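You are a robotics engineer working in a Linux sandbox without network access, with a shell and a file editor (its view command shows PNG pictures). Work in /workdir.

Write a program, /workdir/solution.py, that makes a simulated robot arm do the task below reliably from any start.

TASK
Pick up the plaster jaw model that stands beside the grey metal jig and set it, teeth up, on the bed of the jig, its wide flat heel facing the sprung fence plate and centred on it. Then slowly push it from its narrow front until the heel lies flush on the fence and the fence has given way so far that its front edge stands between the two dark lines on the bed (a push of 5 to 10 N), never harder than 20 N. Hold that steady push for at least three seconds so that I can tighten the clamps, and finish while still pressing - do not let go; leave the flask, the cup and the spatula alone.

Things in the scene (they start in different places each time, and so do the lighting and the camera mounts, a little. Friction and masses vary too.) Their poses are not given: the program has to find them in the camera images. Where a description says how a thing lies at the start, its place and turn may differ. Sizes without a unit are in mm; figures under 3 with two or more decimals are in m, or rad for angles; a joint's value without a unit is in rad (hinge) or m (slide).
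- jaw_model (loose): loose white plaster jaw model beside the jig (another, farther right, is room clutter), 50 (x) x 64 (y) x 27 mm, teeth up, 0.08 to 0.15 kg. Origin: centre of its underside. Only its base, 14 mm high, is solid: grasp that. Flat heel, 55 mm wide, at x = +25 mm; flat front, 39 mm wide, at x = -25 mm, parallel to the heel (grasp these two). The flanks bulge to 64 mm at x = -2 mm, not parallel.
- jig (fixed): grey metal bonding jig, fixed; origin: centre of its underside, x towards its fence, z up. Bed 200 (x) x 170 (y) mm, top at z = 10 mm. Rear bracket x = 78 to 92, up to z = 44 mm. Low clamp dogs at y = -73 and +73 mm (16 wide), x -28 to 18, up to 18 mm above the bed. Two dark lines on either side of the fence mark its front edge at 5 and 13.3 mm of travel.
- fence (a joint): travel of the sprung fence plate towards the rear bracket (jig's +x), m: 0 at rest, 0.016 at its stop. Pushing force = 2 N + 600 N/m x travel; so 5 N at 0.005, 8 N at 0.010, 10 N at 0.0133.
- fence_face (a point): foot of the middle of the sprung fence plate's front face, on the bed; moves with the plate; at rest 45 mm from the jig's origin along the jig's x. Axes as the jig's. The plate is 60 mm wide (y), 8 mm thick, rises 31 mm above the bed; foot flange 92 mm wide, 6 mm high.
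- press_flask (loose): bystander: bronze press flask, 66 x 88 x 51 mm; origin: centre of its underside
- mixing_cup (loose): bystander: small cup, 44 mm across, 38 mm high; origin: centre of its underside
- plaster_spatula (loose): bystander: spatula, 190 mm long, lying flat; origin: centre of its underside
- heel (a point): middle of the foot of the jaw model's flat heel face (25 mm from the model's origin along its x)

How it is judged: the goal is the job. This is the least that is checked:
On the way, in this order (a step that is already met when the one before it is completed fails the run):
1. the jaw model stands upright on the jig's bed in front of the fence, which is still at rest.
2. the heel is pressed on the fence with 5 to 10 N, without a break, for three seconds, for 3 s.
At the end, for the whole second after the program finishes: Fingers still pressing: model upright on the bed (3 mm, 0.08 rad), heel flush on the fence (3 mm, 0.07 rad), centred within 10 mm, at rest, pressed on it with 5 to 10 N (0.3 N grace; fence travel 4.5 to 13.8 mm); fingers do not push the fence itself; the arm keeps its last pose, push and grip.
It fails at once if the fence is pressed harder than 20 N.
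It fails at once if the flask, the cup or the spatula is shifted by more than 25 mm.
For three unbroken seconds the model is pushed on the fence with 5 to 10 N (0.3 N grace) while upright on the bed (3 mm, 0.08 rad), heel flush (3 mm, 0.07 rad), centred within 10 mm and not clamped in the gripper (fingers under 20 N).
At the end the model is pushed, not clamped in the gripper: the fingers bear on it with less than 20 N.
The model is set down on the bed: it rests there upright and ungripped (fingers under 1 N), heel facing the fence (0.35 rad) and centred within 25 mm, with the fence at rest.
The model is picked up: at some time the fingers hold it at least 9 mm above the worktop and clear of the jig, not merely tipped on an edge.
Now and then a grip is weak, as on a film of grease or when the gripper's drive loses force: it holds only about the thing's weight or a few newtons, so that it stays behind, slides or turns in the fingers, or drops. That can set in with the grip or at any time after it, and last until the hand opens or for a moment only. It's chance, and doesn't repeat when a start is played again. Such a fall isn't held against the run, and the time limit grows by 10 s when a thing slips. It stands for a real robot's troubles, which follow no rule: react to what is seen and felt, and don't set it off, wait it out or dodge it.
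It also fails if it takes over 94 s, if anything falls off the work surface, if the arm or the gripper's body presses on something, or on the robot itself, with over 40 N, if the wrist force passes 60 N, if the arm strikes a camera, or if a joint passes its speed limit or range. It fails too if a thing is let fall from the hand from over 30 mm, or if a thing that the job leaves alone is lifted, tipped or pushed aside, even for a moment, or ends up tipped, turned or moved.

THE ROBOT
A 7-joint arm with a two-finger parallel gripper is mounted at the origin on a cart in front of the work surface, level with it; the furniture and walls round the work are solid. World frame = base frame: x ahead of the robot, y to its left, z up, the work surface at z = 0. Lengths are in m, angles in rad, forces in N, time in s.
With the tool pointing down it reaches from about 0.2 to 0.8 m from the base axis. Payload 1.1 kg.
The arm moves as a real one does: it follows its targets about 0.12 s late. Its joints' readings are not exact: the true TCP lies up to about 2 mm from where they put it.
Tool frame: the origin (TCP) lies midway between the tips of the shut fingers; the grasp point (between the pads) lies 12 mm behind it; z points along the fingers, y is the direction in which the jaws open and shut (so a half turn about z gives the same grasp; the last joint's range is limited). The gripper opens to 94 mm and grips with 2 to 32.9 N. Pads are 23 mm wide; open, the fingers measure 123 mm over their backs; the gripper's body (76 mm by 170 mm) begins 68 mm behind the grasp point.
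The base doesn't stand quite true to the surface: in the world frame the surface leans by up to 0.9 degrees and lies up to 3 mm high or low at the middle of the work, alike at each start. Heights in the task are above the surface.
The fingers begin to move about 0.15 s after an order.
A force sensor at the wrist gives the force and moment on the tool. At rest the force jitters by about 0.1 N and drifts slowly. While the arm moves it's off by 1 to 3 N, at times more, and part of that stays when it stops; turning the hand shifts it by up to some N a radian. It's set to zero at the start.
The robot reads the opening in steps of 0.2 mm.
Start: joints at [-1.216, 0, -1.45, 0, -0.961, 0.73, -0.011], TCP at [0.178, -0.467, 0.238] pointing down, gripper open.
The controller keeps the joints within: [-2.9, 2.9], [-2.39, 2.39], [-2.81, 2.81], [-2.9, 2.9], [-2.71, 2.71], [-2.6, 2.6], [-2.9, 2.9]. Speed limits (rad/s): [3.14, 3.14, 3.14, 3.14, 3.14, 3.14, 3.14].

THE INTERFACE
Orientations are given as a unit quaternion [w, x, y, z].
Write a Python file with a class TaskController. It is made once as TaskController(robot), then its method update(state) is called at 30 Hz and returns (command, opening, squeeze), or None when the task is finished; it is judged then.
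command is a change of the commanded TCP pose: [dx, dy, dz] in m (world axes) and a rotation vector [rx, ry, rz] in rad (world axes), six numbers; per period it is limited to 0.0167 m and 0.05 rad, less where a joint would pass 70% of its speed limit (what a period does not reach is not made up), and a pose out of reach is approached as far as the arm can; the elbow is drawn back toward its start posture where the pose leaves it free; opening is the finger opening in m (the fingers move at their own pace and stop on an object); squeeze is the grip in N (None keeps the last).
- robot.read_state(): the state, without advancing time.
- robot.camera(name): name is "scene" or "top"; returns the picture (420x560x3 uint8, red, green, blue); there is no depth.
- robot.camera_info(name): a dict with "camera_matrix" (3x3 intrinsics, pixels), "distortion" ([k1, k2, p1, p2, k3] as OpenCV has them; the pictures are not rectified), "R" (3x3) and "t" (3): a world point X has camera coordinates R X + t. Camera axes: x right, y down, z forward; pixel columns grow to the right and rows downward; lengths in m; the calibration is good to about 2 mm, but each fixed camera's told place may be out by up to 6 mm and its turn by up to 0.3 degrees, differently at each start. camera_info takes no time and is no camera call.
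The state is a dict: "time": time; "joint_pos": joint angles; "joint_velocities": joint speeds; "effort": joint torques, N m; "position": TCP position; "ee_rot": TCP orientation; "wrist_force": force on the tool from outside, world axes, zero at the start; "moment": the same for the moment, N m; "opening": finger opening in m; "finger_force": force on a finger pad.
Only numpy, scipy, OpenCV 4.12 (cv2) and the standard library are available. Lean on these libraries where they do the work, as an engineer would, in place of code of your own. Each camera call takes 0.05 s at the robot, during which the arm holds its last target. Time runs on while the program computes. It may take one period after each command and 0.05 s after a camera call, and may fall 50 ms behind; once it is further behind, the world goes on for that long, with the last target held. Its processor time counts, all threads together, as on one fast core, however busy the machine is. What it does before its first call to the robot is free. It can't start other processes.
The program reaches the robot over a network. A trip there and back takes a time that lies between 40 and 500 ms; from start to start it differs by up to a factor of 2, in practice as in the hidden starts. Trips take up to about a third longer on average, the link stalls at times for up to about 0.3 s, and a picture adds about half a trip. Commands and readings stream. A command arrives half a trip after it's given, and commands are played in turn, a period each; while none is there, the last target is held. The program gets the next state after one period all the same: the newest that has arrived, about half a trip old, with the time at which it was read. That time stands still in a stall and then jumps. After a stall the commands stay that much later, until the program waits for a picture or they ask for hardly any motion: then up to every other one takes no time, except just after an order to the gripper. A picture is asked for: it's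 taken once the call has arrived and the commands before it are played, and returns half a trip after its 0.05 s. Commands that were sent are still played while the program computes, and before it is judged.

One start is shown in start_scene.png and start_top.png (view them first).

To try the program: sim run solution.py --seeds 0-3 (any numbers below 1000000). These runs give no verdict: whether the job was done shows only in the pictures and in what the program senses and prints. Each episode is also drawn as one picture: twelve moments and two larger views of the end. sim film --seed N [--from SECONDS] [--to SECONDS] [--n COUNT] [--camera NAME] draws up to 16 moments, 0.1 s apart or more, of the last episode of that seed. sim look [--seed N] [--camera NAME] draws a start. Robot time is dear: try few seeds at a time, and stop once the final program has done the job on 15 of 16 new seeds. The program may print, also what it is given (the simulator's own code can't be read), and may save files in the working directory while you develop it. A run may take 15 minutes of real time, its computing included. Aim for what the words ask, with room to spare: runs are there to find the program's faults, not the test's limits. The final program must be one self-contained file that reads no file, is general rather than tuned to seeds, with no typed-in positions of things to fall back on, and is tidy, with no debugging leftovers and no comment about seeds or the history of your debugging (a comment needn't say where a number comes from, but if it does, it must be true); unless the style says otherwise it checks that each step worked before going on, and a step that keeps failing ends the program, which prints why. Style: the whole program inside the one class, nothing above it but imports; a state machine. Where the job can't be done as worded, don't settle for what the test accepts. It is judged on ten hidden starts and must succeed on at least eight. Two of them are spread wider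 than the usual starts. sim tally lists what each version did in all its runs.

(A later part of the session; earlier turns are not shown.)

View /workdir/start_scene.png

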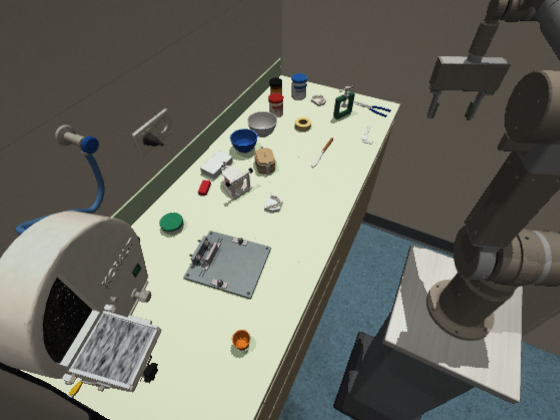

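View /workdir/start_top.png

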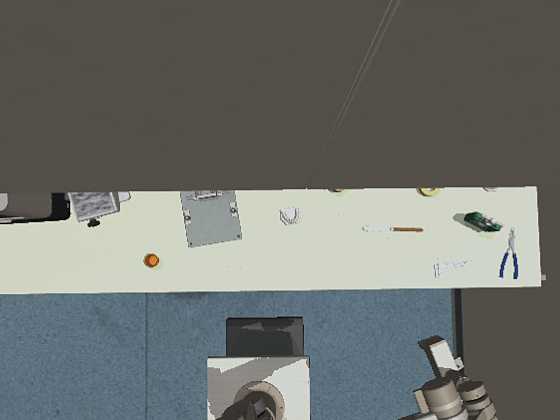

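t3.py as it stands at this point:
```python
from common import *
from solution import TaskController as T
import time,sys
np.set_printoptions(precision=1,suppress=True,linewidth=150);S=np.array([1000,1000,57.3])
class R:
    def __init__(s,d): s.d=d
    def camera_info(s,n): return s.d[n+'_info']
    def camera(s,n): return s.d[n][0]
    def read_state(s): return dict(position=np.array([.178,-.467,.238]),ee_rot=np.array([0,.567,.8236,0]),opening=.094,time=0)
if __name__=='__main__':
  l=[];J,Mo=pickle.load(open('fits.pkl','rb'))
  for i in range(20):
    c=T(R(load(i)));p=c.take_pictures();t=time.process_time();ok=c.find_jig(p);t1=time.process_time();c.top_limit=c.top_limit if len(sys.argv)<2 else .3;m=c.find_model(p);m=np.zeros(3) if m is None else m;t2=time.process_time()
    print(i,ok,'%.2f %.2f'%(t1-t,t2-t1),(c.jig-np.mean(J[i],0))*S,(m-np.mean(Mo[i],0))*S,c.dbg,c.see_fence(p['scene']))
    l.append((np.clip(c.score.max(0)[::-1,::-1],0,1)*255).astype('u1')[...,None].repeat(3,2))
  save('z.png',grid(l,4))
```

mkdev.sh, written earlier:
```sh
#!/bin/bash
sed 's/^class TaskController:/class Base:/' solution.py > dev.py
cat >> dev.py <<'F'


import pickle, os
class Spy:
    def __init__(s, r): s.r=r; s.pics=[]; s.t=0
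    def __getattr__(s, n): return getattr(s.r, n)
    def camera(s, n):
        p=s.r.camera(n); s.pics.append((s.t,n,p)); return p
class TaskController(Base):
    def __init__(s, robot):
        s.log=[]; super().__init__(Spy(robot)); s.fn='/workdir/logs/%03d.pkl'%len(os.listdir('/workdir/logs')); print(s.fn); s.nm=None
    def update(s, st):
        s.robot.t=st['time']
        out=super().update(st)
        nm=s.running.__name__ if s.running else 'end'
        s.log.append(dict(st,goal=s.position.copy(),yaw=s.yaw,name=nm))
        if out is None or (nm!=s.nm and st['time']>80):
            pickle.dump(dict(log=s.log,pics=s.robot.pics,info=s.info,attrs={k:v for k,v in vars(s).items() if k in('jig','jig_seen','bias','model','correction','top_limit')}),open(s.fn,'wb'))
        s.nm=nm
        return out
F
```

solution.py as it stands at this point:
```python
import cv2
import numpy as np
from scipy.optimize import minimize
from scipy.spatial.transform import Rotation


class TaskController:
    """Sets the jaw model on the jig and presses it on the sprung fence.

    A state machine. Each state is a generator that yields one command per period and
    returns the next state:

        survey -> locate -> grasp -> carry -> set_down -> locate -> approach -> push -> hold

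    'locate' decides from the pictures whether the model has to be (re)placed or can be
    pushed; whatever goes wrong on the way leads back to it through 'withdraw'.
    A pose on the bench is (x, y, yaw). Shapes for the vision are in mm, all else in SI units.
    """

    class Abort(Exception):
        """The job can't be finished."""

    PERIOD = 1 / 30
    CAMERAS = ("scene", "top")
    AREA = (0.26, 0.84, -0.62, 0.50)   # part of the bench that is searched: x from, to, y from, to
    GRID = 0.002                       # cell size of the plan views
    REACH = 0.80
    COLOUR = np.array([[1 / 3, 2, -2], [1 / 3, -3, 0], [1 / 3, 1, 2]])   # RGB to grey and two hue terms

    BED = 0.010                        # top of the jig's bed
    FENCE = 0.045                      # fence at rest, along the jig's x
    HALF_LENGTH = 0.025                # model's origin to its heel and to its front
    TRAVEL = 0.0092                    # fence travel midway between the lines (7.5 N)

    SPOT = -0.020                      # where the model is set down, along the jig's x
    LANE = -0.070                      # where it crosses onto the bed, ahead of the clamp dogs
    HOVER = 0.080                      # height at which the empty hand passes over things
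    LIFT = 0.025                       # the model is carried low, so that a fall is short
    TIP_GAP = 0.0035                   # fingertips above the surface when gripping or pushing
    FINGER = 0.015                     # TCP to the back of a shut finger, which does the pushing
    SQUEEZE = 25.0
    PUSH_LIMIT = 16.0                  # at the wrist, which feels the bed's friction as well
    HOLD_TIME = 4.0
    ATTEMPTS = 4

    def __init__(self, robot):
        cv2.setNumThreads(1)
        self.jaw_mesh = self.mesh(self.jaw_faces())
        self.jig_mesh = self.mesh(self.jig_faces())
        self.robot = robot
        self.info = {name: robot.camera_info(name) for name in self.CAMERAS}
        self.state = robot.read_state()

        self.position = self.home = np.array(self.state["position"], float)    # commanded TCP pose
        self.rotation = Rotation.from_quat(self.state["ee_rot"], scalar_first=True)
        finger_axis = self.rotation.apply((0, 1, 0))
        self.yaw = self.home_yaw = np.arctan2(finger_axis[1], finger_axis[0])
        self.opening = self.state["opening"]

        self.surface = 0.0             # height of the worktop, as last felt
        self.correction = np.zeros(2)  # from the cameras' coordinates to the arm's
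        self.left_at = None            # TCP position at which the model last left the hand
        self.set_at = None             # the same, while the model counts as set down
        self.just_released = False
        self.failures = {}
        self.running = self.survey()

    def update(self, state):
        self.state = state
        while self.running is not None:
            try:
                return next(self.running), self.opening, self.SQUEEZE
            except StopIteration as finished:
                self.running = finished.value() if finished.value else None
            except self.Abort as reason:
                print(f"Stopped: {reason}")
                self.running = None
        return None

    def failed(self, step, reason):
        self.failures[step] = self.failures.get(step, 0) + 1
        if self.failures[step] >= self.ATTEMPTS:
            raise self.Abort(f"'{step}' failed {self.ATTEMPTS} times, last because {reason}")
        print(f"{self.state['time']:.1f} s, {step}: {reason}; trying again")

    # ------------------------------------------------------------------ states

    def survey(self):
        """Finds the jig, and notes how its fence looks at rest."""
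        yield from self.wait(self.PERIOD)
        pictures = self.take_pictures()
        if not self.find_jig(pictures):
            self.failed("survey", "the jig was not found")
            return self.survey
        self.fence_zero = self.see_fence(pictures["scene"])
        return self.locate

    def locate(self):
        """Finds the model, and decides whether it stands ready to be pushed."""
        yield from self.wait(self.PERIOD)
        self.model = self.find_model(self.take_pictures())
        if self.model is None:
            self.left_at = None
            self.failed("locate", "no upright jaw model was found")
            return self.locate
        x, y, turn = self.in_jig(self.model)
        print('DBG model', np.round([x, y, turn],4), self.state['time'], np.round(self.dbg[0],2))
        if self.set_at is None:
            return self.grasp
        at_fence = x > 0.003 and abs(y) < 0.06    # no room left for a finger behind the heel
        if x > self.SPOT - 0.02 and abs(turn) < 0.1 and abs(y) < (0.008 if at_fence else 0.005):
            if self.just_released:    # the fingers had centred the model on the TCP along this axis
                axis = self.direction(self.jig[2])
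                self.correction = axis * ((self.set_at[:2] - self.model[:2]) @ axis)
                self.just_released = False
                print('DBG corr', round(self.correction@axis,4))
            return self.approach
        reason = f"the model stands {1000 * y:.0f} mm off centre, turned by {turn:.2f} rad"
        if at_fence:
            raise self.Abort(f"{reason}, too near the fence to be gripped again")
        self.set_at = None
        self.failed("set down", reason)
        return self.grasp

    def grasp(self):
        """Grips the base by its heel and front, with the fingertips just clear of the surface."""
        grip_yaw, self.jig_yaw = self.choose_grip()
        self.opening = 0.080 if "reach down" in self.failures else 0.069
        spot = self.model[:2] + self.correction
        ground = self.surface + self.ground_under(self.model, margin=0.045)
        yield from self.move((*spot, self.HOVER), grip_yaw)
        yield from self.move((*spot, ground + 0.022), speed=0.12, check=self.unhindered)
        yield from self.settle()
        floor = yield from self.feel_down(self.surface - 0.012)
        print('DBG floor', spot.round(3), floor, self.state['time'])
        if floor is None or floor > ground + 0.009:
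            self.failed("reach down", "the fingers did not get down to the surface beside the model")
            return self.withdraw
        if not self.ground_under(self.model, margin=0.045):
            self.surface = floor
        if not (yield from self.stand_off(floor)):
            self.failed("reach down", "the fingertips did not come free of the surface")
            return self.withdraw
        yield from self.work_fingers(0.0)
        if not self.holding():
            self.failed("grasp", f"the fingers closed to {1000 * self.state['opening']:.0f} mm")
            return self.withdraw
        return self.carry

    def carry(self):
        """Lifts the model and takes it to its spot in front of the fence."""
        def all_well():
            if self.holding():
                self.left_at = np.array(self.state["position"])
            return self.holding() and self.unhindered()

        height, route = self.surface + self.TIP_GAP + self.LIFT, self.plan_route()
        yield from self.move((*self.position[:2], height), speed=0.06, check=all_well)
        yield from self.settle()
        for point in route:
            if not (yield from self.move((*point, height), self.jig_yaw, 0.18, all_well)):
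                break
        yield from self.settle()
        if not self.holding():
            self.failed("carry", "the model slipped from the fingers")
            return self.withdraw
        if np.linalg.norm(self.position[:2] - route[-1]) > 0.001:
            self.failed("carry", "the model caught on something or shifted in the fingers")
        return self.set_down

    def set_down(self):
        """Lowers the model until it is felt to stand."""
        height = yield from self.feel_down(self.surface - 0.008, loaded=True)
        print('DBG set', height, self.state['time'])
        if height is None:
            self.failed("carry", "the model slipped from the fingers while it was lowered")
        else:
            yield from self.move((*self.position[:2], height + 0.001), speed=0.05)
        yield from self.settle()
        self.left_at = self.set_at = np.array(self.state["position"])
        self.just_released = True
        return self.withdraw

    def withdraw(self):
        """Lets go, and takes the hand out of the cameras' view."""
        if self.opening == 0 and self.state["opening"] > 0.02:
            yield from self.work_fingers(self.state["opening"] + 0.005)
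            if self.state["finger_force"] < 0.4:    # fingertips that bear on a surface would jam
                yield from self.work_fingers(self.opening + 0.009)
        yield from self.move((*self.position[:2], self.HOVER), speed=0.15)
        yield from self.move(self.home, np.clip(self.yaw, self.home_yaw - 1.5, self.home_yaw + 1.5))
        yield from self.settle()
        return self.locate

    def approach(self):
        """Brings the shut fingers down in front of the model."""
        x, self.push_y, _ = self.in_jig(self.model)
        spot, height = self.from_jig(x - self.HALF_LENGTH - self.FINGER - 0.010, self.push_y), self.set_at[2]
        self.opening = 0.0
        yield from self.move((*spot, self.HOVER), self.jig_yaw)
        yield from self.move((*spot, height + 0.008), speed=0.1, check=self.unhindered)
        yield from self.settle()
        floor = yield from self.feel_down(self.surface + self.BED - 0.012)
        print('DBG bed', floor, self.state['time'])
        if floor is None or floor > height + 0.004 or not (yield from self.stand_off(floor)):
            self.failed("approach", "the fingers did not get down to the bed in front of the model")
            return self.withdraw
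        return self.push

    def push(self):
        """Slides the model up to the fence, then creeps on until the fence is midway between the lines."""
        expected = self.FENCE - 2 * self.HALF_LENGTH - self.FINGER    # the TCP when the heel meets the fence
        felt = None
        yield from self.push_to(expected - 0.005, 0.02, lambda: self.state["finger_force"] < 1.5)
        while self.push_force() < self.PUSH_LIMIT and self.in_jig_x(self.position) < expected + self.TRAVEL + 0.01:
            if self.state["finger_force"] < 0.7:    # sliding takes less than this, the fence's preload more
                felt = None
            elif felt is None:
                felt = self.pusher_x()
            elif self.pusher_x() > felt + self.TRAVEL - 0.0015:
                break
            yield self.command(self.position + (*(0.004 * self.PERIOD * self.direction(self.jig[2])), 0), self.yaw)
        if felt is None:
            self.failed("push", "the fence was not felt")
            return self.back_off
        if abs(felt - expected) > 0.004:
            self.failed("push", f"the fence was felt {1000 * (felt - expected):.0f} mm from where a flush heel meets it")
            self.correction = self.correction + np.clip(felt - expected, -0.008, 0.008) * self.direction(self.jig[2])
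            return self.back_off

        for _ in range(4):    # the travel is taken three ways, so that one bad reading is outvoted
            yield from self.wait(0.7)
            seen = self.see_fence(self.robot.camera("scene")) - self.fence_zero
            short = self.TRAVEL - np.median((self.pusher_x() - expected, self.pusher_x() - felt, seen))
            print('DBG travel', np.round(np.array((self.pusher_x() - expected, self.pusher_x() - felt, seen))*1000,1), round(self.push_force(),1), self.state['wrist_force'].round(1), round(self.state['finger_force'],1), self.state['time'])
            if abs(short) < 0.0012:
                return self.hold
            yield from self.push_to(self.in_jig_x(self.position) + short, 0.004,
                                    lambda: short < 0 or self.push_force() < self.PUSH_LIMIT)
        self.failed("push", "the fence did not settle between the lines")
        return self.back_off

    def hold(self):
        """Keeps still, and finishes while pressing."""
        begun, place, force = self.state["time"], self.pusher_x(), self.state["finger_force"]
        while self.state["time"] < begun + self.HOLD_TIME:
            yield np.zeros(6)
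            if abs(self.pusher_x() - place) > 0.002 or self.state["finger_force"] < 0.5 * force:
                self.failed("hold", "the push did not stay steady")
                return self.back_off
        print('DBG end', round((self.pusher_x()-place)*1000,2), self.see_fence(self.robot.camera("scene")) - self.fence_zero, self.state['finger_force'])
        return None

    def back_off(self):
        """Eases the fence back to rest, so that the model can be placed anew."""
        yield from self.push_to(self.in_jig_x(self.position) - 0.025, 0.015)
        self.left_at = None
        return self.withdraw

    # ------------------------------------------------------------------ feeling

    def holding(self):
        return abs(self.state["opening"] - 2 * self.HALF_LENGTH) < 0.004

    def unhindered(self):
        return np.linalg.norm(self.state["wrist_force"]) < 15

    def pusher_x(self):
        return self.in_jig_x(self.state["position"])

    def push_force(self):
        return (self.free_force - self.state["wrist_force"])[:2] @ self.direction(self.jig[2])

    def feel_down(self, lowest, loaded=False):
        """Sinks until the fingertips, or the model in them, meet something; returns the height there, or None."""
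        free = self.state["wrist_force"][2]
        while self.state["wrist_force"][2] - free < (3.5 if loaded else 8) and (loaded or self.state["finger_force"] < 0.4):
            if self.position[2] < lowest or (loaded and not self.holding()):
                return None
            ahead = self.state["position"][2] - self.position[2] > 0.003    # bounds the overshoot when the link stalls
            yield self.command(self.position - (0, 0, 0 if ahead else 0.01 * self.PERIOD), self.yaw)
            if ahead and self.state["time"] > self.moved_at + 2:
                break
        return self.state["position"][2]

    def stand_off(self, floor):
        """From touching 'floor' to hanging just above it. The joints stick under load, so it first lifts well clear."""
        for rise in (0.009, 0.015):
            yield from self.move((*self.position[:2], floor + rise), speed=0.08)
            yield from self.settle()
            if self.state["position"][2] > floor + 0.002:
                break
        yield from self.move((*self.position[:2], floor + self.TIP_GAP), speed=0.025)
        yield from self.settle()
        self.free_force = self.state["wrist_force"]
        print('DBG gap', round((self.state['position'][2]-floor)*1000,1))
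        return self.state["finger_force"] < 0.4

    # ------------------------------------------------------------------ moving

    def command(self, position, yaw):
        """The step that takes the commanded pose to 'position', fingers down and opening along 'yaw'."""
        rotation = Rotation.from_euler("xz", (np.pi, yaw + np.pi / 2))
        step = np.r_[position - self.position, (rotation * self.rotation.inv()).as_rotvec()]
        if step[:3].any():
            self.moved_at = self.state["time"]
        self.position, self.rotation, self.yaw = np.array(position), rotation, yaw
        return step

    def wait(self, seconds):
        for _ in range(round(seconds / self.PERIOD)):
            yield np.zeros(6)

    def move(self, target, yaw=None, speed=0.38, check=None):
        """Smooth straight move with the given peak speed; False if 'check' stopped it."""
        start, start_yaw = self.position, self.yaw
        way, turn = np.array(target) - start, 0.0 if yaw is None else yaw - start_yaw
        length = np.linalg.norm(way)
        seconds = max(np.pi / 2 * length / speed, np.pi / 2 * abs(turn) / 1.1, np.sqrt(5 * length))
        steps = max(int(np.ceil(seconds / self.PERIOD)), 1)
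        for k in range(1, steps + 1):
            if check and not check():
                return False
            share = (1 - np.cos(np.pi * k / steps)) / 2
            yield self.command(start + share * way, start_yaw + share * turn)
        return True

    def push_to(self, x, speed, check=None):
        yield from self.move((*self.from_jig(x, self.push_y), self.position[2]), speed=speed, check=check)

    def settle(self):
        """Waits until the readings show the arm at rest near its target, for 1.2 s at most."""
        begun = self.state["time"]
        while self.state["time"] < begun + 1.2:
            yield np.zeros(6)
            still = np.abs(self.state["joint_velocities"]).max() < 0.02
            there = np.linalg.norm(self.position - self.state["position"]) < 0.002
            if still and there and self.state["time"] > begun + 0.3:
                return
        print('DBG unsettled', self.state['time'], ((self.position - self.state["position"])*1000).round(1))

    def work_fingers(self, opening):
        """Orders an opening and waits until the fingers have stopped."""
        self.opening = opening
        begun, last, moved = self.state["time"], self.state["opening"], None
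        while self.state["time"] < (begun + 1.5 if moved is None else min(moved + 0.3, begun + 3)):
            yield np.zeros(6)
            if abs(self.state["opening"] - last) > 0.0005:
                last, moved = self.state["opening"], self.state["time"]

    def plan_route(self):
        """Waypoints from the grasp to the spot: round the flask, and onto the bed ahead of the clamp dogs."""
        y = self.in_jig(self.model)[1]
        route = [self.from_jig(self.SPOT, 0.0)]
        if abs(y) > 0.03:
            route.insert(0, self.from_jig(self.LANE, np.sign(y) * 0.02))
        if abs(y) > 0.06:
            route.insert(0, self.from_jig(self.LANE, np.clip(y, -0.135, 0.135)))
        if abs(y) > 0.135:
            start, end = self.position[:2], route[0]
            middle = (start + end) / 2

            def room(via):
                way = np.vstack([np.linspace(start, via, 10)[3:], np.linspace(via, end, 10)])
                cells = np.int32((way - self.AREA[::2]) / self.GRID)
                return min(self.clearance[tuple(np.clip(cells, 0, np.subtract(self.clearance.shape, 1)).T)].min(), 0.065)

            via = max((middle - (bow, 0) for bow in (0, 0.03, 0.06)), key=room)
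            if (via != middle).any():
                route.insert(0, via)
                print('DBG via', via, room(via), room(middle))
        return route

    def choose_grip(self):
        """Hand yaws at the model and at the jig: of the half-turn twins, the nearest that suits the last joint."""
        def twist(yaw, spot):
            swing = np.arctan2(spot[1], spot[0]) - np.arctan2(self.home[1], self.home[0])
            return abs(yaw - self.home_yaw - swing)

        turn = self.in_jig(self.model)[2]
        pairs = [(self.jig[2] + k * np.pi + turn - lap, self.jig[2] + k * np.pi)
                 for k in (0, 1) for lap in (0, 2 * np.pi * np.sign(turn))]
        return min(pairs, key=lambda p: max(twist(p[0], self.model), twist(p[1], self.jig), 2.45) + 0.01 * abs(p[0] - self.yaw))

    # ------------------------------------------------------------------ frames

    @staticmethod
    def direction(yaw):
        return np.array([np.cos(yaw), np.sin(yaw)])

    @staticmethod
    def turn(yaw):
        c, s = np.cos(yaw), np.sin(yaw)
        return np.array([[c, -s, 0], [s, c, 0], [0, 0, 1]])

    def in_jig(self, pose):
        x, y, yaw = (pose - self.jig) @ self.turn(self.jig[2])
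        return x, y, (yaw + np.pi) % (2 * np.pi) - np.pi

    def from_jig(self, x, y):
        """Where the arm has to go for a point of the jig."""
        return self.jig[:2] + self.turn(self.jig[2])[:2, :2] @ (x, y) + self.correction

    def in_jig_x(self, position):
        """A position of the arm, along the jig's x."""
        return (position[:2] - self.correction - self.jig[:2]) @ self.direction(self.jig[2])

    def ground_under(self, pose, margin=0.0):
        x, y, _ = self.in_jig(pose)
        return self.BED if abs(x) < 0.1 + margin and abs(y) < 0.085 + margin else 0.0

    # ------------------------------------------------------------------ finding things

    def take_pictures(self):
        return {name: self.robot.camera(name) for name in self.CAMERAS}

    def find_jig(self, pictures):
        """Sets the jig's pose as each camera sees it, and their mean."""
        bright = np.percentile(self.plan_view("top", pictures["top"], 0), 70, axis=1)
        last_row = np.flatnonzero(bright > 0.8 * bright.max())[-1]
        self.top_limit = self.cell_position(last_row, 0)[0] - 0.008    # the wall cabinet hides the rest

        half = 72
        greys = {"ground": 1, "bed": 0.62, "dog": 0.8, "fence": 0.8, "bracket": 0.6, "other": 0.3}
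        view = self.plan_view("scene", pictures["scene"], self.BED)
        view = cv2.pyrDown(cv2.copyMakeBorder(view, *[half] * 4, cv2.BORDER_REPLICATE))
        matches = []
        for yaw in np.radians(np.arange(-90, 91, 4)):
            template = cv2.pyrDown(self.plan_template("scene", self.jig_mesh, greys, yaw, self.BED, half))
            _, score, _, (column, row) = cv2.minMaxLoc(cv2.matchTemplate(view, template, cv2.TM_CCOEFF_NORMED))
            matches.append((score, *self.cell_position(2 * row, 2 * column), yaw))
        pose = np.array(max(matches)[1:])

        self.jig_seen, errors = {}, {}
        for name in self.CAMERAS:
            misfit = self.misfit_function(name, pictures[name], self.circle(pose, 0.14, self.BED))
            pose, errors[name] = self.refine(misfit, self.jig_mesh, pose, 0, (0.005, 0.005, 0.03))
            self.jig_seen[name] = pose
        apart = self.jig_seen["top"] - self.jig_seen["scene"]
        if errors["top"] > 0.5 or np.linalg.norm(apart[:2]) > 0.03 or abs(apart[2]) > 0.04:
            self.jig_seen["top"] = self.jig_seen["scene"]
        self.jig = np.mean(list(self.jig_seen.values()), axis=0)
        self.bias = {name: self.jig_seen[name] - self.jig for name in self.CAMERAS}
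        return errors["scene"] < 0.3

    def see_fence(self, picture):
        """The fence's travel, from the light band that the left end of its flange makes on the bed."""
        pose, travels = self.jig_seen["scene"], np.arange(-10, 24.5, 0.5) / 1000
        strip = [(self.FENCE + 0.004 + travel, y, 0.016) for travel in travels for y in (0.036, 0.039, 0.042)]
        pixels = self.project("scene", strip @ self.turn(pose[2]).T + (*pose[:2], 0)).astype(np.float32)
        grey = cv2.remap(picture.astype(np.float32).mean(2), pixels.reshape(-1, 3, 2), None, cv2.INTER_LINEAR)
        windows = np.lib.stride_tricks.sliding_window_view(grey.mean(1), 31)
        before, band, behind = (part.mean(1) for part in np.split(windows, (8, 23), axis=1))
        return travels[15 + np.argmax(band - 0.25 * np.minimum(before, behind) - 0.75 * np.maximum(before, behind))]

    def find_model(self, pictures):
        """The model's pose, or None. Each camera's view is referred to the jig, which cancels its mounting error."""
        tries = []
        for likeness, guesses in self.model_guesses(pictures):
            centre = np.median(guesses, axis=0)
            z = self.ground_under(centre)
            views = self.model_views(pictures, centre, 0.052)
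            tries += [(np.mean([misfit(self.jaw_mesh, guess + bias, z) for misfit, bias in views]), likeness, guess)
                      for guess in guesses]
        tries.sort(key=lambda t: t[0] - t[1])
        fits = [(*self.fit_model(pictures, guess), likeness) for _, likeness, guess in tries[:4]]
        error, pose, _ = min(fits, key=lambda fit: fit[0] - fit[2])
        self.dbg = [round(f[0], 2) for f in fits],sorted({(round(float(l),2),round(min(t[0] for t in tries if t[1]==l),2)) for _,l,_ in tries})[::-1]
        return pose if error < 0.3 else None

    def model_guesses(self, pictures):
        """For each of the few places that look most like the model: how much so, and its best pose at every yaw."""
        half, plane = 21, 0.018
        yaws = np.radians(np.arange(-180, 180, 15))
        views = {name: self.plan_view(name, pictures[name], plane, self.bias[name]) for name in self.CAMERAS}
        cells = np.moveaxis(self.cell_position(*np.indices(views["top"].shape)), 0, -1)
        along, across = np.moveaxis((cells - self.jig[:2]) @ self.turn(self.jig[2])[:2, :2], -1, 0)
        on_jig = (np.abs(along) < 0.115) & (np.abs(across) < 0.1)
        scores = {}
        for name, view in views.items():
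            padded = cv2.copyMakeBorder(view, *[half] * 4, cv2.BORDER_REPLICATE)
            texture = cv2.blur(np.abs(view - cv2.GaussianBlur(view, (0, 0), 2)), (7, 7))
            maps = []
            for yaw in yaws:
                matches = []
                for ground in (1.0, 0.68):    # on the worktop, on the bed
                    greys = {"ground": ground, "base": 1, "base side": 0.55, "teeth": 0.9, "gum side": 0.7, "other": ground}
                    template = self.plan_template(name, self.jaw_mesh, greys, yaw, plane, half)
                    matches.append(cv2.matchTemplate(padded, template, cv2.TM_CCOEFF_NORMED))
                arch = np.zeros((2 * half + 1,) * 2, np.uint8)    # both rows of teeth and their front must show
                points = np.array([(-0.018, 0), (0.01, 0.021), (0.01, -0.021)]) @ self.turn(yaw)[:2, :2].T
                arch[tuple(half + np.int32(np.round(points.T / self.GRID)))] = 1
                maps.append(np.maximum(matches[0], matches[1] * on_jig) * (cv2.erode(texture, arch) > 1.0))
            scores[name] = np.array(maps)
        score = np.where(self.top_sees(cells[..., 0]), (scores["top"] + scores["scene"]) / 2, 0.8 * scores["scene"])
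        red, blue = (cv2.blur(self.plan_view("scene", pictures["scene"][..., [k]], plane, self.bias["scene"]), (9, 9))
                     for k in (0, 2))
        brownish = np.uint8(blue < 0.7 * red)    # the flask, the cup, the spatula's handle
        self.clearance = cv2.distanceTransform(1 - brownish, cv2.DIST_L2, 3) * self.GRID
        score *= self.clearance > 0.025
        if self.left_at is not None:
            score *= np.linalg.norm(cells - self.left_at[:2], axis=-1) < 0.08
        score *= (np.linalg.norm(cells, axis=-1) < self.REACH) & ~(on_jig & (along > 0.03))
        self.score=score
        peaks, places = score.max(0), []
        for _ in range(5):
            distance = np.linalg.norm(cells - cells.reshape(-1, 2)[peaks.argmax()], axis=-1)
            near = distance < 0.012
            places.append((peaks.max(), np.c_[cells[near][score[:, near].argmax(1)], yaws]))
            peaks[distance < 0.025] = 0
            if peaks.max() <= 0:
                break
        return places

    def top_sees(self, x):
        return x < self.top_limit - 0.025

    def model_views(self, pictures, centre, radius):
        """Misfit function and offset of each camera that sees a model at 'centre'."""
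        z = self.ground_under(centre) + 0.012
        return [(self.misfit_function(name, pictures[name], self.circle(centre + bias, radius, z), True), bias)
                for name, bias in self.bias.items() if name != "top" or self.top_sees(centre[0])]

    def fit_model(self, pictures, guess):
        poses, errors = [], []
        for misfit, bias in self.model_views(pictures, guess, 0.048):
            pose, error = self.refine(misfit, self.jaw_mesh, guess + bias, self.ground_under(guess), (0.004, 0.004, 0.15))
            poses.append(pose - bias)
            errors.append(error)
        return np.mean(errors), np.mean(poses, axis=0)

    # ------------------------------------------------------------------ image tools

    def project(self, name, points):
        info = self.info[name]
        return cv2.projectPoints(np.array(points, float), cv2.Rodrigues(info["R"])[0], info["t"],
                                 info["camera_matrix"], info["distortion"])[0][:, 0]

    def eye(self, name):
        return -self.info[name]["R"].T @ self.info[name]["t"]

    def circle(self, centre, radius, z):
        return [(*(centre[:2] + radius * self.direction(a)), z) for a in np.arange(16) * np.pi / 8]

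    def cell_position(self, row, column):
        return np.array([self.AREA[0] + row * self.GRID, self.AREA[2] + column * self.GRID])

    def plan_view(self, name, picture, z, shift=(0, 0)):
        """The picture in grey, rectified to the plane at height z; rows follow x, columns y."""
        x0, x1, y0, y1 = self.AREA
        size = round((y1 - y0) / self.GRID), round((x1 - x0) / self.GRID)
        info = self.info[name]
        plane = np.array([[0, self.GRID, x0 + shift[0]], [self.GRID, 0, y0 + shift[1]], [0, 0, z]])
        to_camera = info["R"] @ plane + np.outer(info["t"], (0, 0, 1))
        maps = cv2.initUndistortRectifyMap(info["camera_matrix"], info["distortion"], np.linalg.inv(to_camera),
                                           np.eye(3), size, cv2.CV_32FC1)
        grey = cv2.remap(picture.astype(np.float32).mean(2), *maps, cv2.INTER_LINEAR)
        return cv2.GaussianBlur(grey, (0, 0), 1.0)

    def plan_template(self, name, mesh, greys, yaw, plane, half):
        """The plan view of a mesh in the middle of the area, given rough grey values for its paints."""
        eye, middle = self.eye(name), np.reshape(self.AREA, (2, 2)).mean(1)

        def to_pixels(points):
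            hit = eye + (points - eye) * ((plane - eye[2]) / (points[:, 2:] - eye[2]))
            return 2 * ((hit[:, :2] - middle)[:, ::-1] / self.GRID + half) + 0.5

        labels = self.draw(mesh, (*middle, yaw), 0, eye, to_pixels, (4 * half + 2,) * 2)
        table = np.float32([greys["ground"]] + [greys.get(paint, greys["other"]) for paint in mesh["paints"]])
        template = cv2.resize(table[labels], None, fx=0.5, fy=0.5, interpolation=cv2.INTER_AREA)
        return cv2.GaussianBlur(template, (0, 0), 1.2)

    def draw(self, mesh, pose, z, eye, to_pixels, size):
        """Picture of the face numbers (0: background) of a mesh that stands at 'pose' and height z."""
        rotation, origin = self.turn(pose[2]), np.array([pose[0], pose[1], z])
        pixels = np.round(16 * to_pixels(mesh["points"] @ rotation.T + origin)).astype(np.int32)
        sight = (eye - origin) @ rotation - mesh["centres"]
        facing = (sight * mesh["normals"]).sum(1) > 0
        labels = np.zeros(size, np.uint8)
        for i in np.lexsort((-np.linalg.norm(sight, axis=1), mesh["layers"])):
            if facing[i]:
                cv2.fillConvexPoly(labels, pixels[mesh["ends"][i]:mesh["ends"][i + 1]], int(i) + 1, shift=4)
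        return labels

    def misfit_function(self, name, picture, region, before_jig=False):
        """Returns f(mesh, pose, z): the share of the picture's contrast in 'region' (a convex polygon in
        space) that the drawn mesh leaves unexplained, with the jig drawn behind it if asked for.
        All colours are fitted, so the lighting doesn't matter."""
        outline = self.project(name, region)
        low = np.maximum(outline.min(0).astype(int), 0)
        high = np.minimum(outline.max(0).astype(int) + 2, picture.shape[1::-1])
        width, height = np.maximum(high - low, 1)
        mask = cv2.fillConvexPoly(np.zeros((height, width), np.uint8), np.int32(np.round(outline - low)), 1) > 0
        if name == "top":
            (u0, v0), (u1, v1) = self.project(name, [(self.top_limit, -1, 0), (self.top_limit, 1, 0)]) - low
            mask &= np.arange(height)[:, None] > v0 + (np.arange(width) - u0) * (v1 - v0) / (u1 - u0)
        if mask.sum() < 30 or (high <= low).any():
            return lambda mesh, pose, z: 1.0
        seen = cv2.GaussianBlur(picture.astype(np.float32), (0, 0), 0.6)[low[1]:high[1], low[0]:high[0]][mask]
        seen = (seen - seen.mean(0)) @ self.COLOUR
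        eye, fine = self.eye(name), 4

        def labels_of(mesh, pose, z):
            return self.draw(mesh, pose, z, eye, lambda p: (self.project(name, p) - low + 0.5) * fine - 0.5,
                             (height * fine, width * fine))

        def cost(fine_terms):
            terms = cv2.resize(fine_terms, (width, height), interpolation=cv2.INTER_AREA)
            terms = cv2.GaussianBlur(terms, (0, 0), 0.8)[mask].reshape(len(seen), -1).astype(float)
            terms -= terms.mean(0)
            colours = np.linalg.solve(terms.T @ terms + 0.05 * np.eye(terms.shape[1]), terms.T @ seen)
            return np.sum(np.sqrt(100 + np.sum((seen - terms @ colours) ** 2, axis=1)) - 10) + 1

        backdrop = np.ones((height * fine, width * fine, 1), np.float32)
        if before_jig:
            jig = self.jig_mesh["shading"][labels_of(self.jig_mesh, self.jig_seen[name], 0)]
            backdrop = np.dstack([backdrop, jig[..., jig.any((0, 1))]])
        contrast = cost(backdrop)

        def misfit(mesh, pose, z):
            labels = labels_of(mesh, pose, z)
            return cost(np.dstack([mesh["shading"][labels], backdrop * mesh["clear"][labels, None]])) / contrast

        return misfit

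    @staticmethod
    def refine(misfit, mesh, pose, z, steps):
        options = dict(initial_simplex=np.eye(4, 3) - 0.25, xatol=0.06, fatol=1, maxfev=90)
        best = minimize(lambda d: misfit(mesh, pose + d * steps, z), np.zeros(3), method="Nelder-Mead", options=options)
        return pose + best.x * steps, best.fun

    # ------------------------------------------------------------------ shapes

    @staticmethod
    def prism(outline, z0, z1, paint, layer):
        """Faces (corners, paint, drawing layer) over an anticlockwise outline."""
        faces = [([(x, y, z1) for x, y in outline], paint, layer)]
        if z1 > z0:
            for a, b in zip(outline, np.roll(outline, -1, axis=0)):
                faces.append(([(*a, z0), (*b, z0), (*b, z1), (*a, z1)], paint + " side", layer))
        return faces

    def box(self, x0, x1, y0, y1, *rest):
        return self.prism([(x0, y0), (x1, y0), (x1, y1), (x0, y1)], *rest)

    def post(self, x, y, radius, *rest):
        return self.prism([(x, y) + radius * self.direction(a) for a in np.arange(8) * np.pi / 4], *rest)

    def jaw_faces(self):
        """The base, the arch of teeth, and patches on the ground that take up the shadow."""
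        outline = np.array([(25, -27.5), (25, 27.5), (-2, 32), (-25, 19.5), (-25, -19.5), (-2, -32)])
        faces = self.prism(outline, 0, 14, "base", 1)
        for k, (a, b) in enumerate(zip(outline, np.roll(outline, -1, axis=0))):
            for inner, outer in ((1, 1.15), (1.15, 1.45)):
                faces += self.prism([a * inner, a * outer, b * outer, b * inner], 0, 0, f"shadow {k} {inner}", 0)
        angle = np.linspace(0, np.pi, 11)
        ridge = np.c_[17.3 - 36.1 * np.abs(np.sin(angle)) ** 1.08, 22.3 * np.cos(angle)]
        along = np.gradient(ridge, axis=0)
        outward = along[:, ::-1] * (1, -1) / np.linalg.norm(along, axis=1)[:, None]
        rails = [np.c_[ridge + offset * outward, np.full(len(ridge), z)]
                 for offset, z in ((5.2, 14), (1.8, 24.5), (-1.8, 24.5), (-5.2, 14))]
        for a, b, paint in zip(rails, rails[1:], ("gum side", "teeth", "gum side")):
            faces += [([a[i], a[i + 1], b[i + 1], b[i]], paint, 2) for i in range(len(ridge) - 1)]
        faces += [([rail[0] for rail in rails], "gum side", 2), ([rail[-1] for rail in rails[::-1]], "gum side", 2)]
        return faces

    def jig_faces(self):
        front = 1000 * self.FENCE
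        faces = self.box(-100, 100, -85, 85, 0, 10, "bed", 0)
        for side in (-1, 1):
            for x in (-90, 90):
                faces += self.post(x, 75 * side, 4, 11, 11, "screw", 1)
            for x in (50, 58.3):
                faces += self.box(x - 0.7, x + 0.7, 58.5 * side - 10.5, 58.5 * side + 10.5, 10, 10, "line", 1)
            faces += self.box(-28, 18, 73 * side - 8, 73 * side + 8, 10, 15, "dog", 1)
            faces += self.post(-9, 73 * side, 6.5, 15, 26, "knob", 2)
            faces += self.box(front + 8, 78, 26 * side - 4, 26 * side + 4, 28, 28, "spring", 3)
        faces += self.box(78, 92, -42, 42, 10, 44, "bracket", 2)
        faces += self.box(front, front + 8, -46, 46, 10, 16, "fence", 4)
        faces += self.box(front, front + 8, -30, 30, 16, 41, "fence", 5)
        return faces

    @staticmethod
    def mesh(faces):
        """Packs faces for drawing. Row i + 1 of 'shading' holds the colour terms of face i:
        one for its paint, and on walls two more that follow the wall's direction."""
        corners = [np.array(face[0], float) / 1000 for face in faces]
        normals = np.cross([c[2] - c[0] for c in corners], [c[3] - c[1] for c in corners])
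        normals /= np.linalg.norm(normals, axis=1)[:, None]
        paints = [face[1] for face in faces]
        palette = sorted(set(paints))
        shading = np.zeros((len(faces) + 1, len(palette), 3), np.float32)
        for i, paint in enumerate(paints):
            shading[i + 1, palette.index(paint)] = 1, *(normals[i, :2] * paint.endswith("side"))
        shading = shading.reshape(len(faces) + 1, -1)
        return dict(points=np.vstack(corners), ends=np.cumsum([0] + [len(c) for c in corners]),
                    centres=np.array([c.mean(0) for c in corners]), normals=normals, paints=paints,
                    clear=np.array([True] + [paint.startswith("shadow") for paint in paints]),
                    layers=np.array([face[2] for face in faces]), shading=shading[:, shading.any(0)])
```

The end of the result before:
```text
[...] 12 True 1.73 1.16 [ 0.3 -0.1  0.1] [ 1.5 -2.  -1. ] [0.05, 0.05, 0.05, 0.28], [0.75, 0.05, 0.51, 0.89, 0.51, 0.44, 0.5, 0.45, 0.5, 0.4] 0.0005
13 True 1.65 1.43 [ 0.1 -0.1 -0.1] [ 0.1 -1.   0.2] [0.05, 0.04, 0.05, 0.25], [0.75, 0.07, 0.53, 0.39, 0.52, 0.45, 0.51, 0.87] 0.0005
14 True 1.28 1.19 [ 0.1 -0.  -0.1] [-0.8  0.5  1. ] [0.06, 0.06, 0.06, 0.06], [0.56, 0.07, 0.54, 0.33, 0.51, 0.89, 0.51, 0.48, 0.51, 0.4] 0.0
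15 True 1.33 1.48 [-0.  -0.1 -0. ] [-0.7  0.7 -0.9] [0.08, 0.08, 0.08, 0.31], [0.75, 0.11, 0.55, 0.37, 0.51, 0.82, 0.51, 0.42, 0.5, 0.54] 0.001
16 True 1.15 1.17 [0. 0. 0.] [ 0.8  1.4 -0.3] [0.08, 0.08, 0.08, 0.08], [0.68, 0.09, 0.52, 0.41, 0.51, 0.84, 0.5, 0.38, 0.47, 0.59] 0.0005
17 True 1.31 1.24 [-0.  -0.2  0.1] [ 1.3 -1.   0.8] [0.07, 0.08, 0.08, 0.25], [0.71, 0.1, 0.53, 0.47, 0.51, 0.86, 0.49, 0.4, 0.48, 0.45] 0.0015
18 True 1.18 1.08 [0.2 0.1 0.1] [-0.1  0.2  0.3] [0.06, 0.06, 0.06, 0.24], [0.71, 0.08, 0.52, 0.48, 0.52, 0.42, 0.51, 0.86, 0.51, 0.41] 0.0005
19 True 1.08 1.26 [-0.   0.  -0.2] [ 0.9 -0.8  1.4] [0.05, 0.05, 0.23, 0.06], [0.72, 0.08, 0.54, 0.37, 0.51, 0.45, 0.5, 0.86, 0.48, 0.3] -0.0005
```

```bash
cd /workdir; python3 - <<'E'
s=open('solution.py').read()
s=s.replace("        for _ in range(5):\n            distance","        for _ in range(10):\n            distance")
s=s.replace('''        return np.mean(errors), np.mean(poses, axis=0)''','''        return np.mean(errors) * (1.5 if len(errors) == 1 else 1), np.mean(poses, axis=0)    # one view is easier to fit''')
open('solution.py','w').write(s)
E
export OMP_NUM_THREADS=1 OPENBLAS_NUM_THREADS=1; (python3 t3.py >a.txt & python3 t3.py x >b.txt; wait); cat a.txt b.txt | sed 's/np.float64//g;s/[()]//g' | cut -c1-100; ./mkdev.sh; sim run dev.py --seeds 9-12
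```

```text
0 True 2.02 3.14 [-0.1 -0.1 -0. ] [0.4 0.1 0.3] [0.07, 0.07, 0.23, 0.07], [0.71, 0.1, 0.51, 0.45, 0.
1 True 1.43 2.52 [-0.3 -0.1  0.1] [ 0.5 -0.2 -0.5] [0.09, 0.09, 0.09, 0.33], [0.8, 0.18, 0.5, 0.5, 0
2 True 1.54 2.77 [0.5 0.  0.1] [-0.5 -0.4  3.7] [0.11, 0.11, 0.11, 0.32], [0.6, 0.21, 0.5, 0.4, 0.48
3 True 1.39 2.73 [ 0.1 -0.   0. ] [-0.  -0.2  0.5] [0.07, 0.07, 0.07, 0.07], [0.78, 0.14, 0.53, 0.42
4 True 1.40 2.75 [ 0.2  0.  -0. ] [-0.1  0.1  0.6] [0.17, 0.17, 0.17, 0.17], [0.77, 0.28, 0.53, 0.43
5 True 1.59 3.00 [ 0.1 -0.  -0.1] [-0.5  0.5  1.4] [0.14, 0.15, 0.14, 0.14], [0.74, 0.26, 0.54, 0.37
6 True 1.21 3.02 [0.1 0.  0.1] [ 0.6  0.3 -1. ] [0.12, 0.12, 0.12, 0.12], [0.85, 0.24, 0.55, 0.41, 0
7 True 1.74 2.96 [0.1 0.2 0.1] [-0.3  0.5 -0.9] [0.11, 0.11, 0.1, 0.11], [0.88, 0.18, 0.53, 0.37, 0.
8 True 1.33 2.67 [-0.1  0.  -0. ] [-0.2  0.2  0.2] [0.16, 0.16, 0.16, 0.16], [0.75, 0.27, 0.53, 0.38
9 True 1.40 2.51 [-0.1  0.4  0.1] [ 0.5 -0.1  0.2] [0.12, 0.12, 0.12, 0.42], [0.8, 0.22, 0.53, 0.4, 
10 True 1.33 2.45 [ 0.2  0.2 -0.1] [-0.7 -0.3  0.1] [0.08, 0.08, 0.08, 0.08], [0.65, 0.12, 0.55, 0.3
11 True 1.56 2.45 [-0.1  0.2  0.1] [ 5.   4.8 -2.1] [0.12, 0.12, 0.12, 0.28], [0.64, 0.3, 0.55, 0.32
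12 True 1.60 2.68 [ 0.3 -0.1  0.1] [-0.2  0.1 -1.2] [0.1, 0.1, 0.1, 0.1], [0.8, 0.15, 0.5, 0.4, 0.46
13 True 1.53 2.62 [ 0.1 -0.1 -0.1] [ 0.  -0.1 -0.5] [0.07, 0.07, 0.07, 0.26], [0.77, 0.11, 0.53, 0.3
14 True 1.26 2.42 [ 0.1 -0.  -0.1] [-1.2 -0.7  0.6] [0.08, 0.08, 0.08, 0.3], [0.6, 0.11, 0.51, 0.48,
15 True 1.22 2.37 [-0.  -0.1 -0. ] [-0.1 -0.  -0.5] [0.15, 0.15, 0.15, 0.15], [0.84, 0.26, 0.55, 0.3
16 True 1.21 2.41 [0. 0. 0.] [0.4 0.1 0.1] [0.13, 0.13, 0.13, 0.13], [0.77, 0.23, 0.52, 0.41, 0.47, 
17 True 1.31 2.35 [-0.  -0.2  0.1] [0.1 0.3 0.3] [0.09, 0.09, 0.09, 0.32], [0.78, 0.17, 0.51, 0.51, 
18 True 1.39 2.51 [0.2 0.1 0.1] [0.5 0.3 0.1] [0.08, 0.08, 0.08, 0.08], [0.72, 0.11, 0.52, 0.48, 0.5
19 True 1.27 2.51 [-0.   0.  -0.2] [0.8 0.  0.6] [0.08, 0.08, 0.08, 0.08], [0.8, 0.13, 0.54, 0.37, 0
0 True 1.81 2.16 [-0.1 -0.1 -0. ] [ 0.2 -0.2  0.3] [0.06, 0.06, 0.06, 0.29], [0.71, 0.05, 0.52, 0.9,
1 True 1.43 1.89 [-0.3 -0.1  0.1] [ 0.8  0.1 -1.1] [0.09, 0.08, 0.09, 0.37], [0.75, 0.07, 0.51, 0.39
2 True 1.57 1.86 [0.5 0.  0.1] [0.3 0.1 3.8] [0.08, 0.08, 0.08, 0.28], [0.57, 0.08, 0.51, 0.9, 0.5, 
3 True 1.47 1.77 [ 0.1 -0.   0. ] [ 0.2 -0.6  1.2] [0.07, 0.07, 0.07, 0.39], [0.73, 0.07, 0.53, 0.42
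4 True 1.32 1.74 [ 0.2  0.  -0. ] [ 1.1 -1.4 -0.1] [0.14, 0.14, 0.14, 0.54], [0.71, 0.15, 0.53, 0.43
5 True 1.51 1.97 [ 0.1 -0.  -0.1] [ 1.2 -1.8  0.8] [0.12, 0.12, 0.12, 0.44], [0.72, 0.19, 0.54, 0.37
6 True 1.24 1.98 [0.1 0.  0.1] [ 0.4 -0.3 -0.6] [0.11, 0.11, 0.11, 0.11], [0.73, 0.12, 0.55, 0.41, 0
7 True 1.58 1.95 [0.1 0.2 0.1] [-0.7  1.2 -0.3] [0.14, 0.14, 0.14, 0.14], [0.73, 0.17, 0.53, 0.4, 0.
8 True 1.35 1.81 [-0.1  0.  -0. ] [ 0.6 -1.4  0.1] [0.15, 0.15, 0.15, 0.51], [0.68, 0.19, 0.53, 0.38
9 True 1.65 1.96 [-0.1  0.4  0.1] [1.1 0.6 1.2] [0.14, 0.14, 0.54, 0.14], [0.71, 0.15, 0.53, 0.4, 0.
10 True 1.37 1.98 [ 0.2  0.2 -0.1] [-1.  -1.3 -1.2] [0.1, 0.1, 0.1, 0.1], [0.59, 0.08, 0.55, 0.37, 0
11 True 1.75 1.90 [-0.1  0.2  0.1] [-456.7  250.2   28.1] [0.39, 0.39, 0.48, 0.46], [0.55, 0.32, 0.4
12 True 1.66 1.74 [ 0.3 -0.1  0.1] [ 1.5 -2.  -1. ] [0.08, 0.08, 0.08, 0.42], [0.75, 0.05, 0.51, 0.8
13 True 1.62 1.75 [ 0.1 -0.1 -0.1] [ 0.1 -1.   0.2] [0.07, 0.07, 0.07, 0.37], [0.75, 0.07, 0.53, 0.3
14 True 1.27 1.57 [ 0.1 -0.  -0.1] [-0.8  0.5  1. ] [0.09, 0.09, 0.09, 0.09], [0.56, 0.07, 0.54, 0.3
15 True 1.21 1.68 [-0.  -0.1 -0. ] [-0.7  0.7 -0.9] [0.12, 0.12, 0.12, 0.46], [0.75, 0.11, 0.55, 0.3
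16 True 1.19 1.60 [0. 0. 0.] [ 0.8  1.4 -0.3] [0.12, 0.12, 0.12, 0.12], [0.68, 0.09, 0.52, 0.41, 0.5
17 True 1.25 1.54 [-0.  -0.2  0.1] [ 1.3 -1.   0.8] [0.11, 0.11, 0.11, 0.38], [0.71, 0.1, 0.53, 0.47
18 True 1.32 1.51 [0.2 0.1 0.1] [-0.1  0.2  0.3] [0.1, 0.09, 0.1, 0.36], [0.71, 0.08, 0.52, 0.48, 0.
19 True 1.17 1.60 [-0.   0.  -0.2] [ 0.9 -0.8  1.4] [0.08, 0.08, 0.35, 0.08], [0.72, 0.08, 0.54, 0.3
seed 9: ran (49.97 s, 2.16 s of it while the program computed)
  peaks (forces smoothed over 0.04 s; joint_speed as a share of its limit): {'wrist_N': 12.89, 'joint_speed': 0.4}
  printed:
    /workdir/logs/22179.pkl
    DBG model [-0.0846 -0.2161  0.7622] 1.1 [0.12 0.13 0.12 0.42]
    DBG floor [ 0.61  -0.128] 0.0032981668793133512 9.1
    DBG gap 5.0
    DBG set 0.01663326576208046 19.575
    DBG model [-0.0174  0.0015  0.0019] 25.975 [0.12 0.12 0.43 0.12]
    DBG corr -0.0023
    DBG bed 0.011823316362151207 33.9583
    DBG gap 5.0
    DBG travel [8.3 8.7 8.5] 9.7 [-10.   -0.1   8.3] 4.9 44.225
    DBG end 0.02 0.0085 4.908394356070858
seed 10: ran (56.48 s, 3.56 s of it while the program computed)
  peaks (forces smoothed over 0.04 s; joint_speed as a share of its limit): {'wrist_N': 12.51, 'joint_speed': 0.31}
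  printed:
    /workdir/logs/15763.pkl
    DBG model [-0.0227 -0.4386  0.7888] 1.8583 [0.08 0.08 0.08 0.08]
    DBG floor [ 0.443 -0.332] 0.0037028680099243164 11.1417
    DBG gap 4.9
    DBG set 0.016130271123976456 24.3083
    DBG model [-0.0192  0.0003 -0.009 ] 30.725 [0.05 0.05 0.05 0.19]
    DBG corr -0.0001
    DBG bed 0.011166139473061186 40.1833
    DBG gap 5.0
    DBG travel [8.4 9.  7.5] 9.7 [-9.   3.7  7.8] 4.9 50.55
    DBG end 0.02 0.008 4.884948353922027
seed 11: ran (51.14 s, 2.12 s of it while the program computed)
  peaks (forces smoothed over 0.04 s; joint_speed as a share of its limit): {'wrist_N': 13.34, 'joint_speed': 0.5}
  printed:
    /workdir/logs/87880.pkl
    DBG model [ 0.015  -0.2431 -0.2483] 1.1083 [0.12 0.12 0.12 0.29]
    DBG floor [ 0.461 -0.245] 0.0033140385148675063 9.125
    DBG gap 4.8
    DBG set 0.01650273461202388 19.9833
    DBG model [-0.0247  0.0022 -0.0096] 25.9167 [0.1  0.1  0.1  0.26]
    DBG corr 0.005
    DBG bed 0.011491569003275873 34.2167
    DBG gap 5.1
    DBG travel [10.2  8.9  9. ] 9.6 [-9.1  3.8  9. ] 4.9 45.3083
    DBG end -0.01 0.009 4.941270473310624
seed 12: ran (58.63 s, 3.06 s of it while the program computed)
  peaks (forces smoothed over 0.04 s; joint_speed as a share of its limit): {'wrist_N': 11.86, 'joint_speed': 0.37}
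  printed:
    /workdir/logs/55632.pkl
    DBG model [ 0.0484 -0.4684 -0.0582] 1.425 [0.1  0.09 0.1  0.1 ]
    DBG floor [ 0.573 -0.234] 0.003799006305860943 10.8167
    DBG gap 5.2
    DBG set 0.015618566870694305 24.9917
    DBG model [-0.0188  0.0022 -0.0046] 32.0667 [0.12 0.12 0.12 0.5 ]
    DBG corr -0.0009
    DBG bed 0.010630419086619375 42.3667
    DBG gap 5.1
    DBG travel [7.8 9.1 8.5] 9.6 [-9.7  2.3  7.1] 4.8 52.6667
    DBG end -0.01 0.008499999999999999 4.837273938430826
seed 9 drawn, picture: /workdir/pics/film_27_9.png
seed 10 drawn, picture: /workdir/pics/film_27_10.png
seed 11 drawn, picture: /workdir/pics/film_27_11.png
seed 12 drawn, picture: /workdir/pics/film_27_12.png
4 run
```

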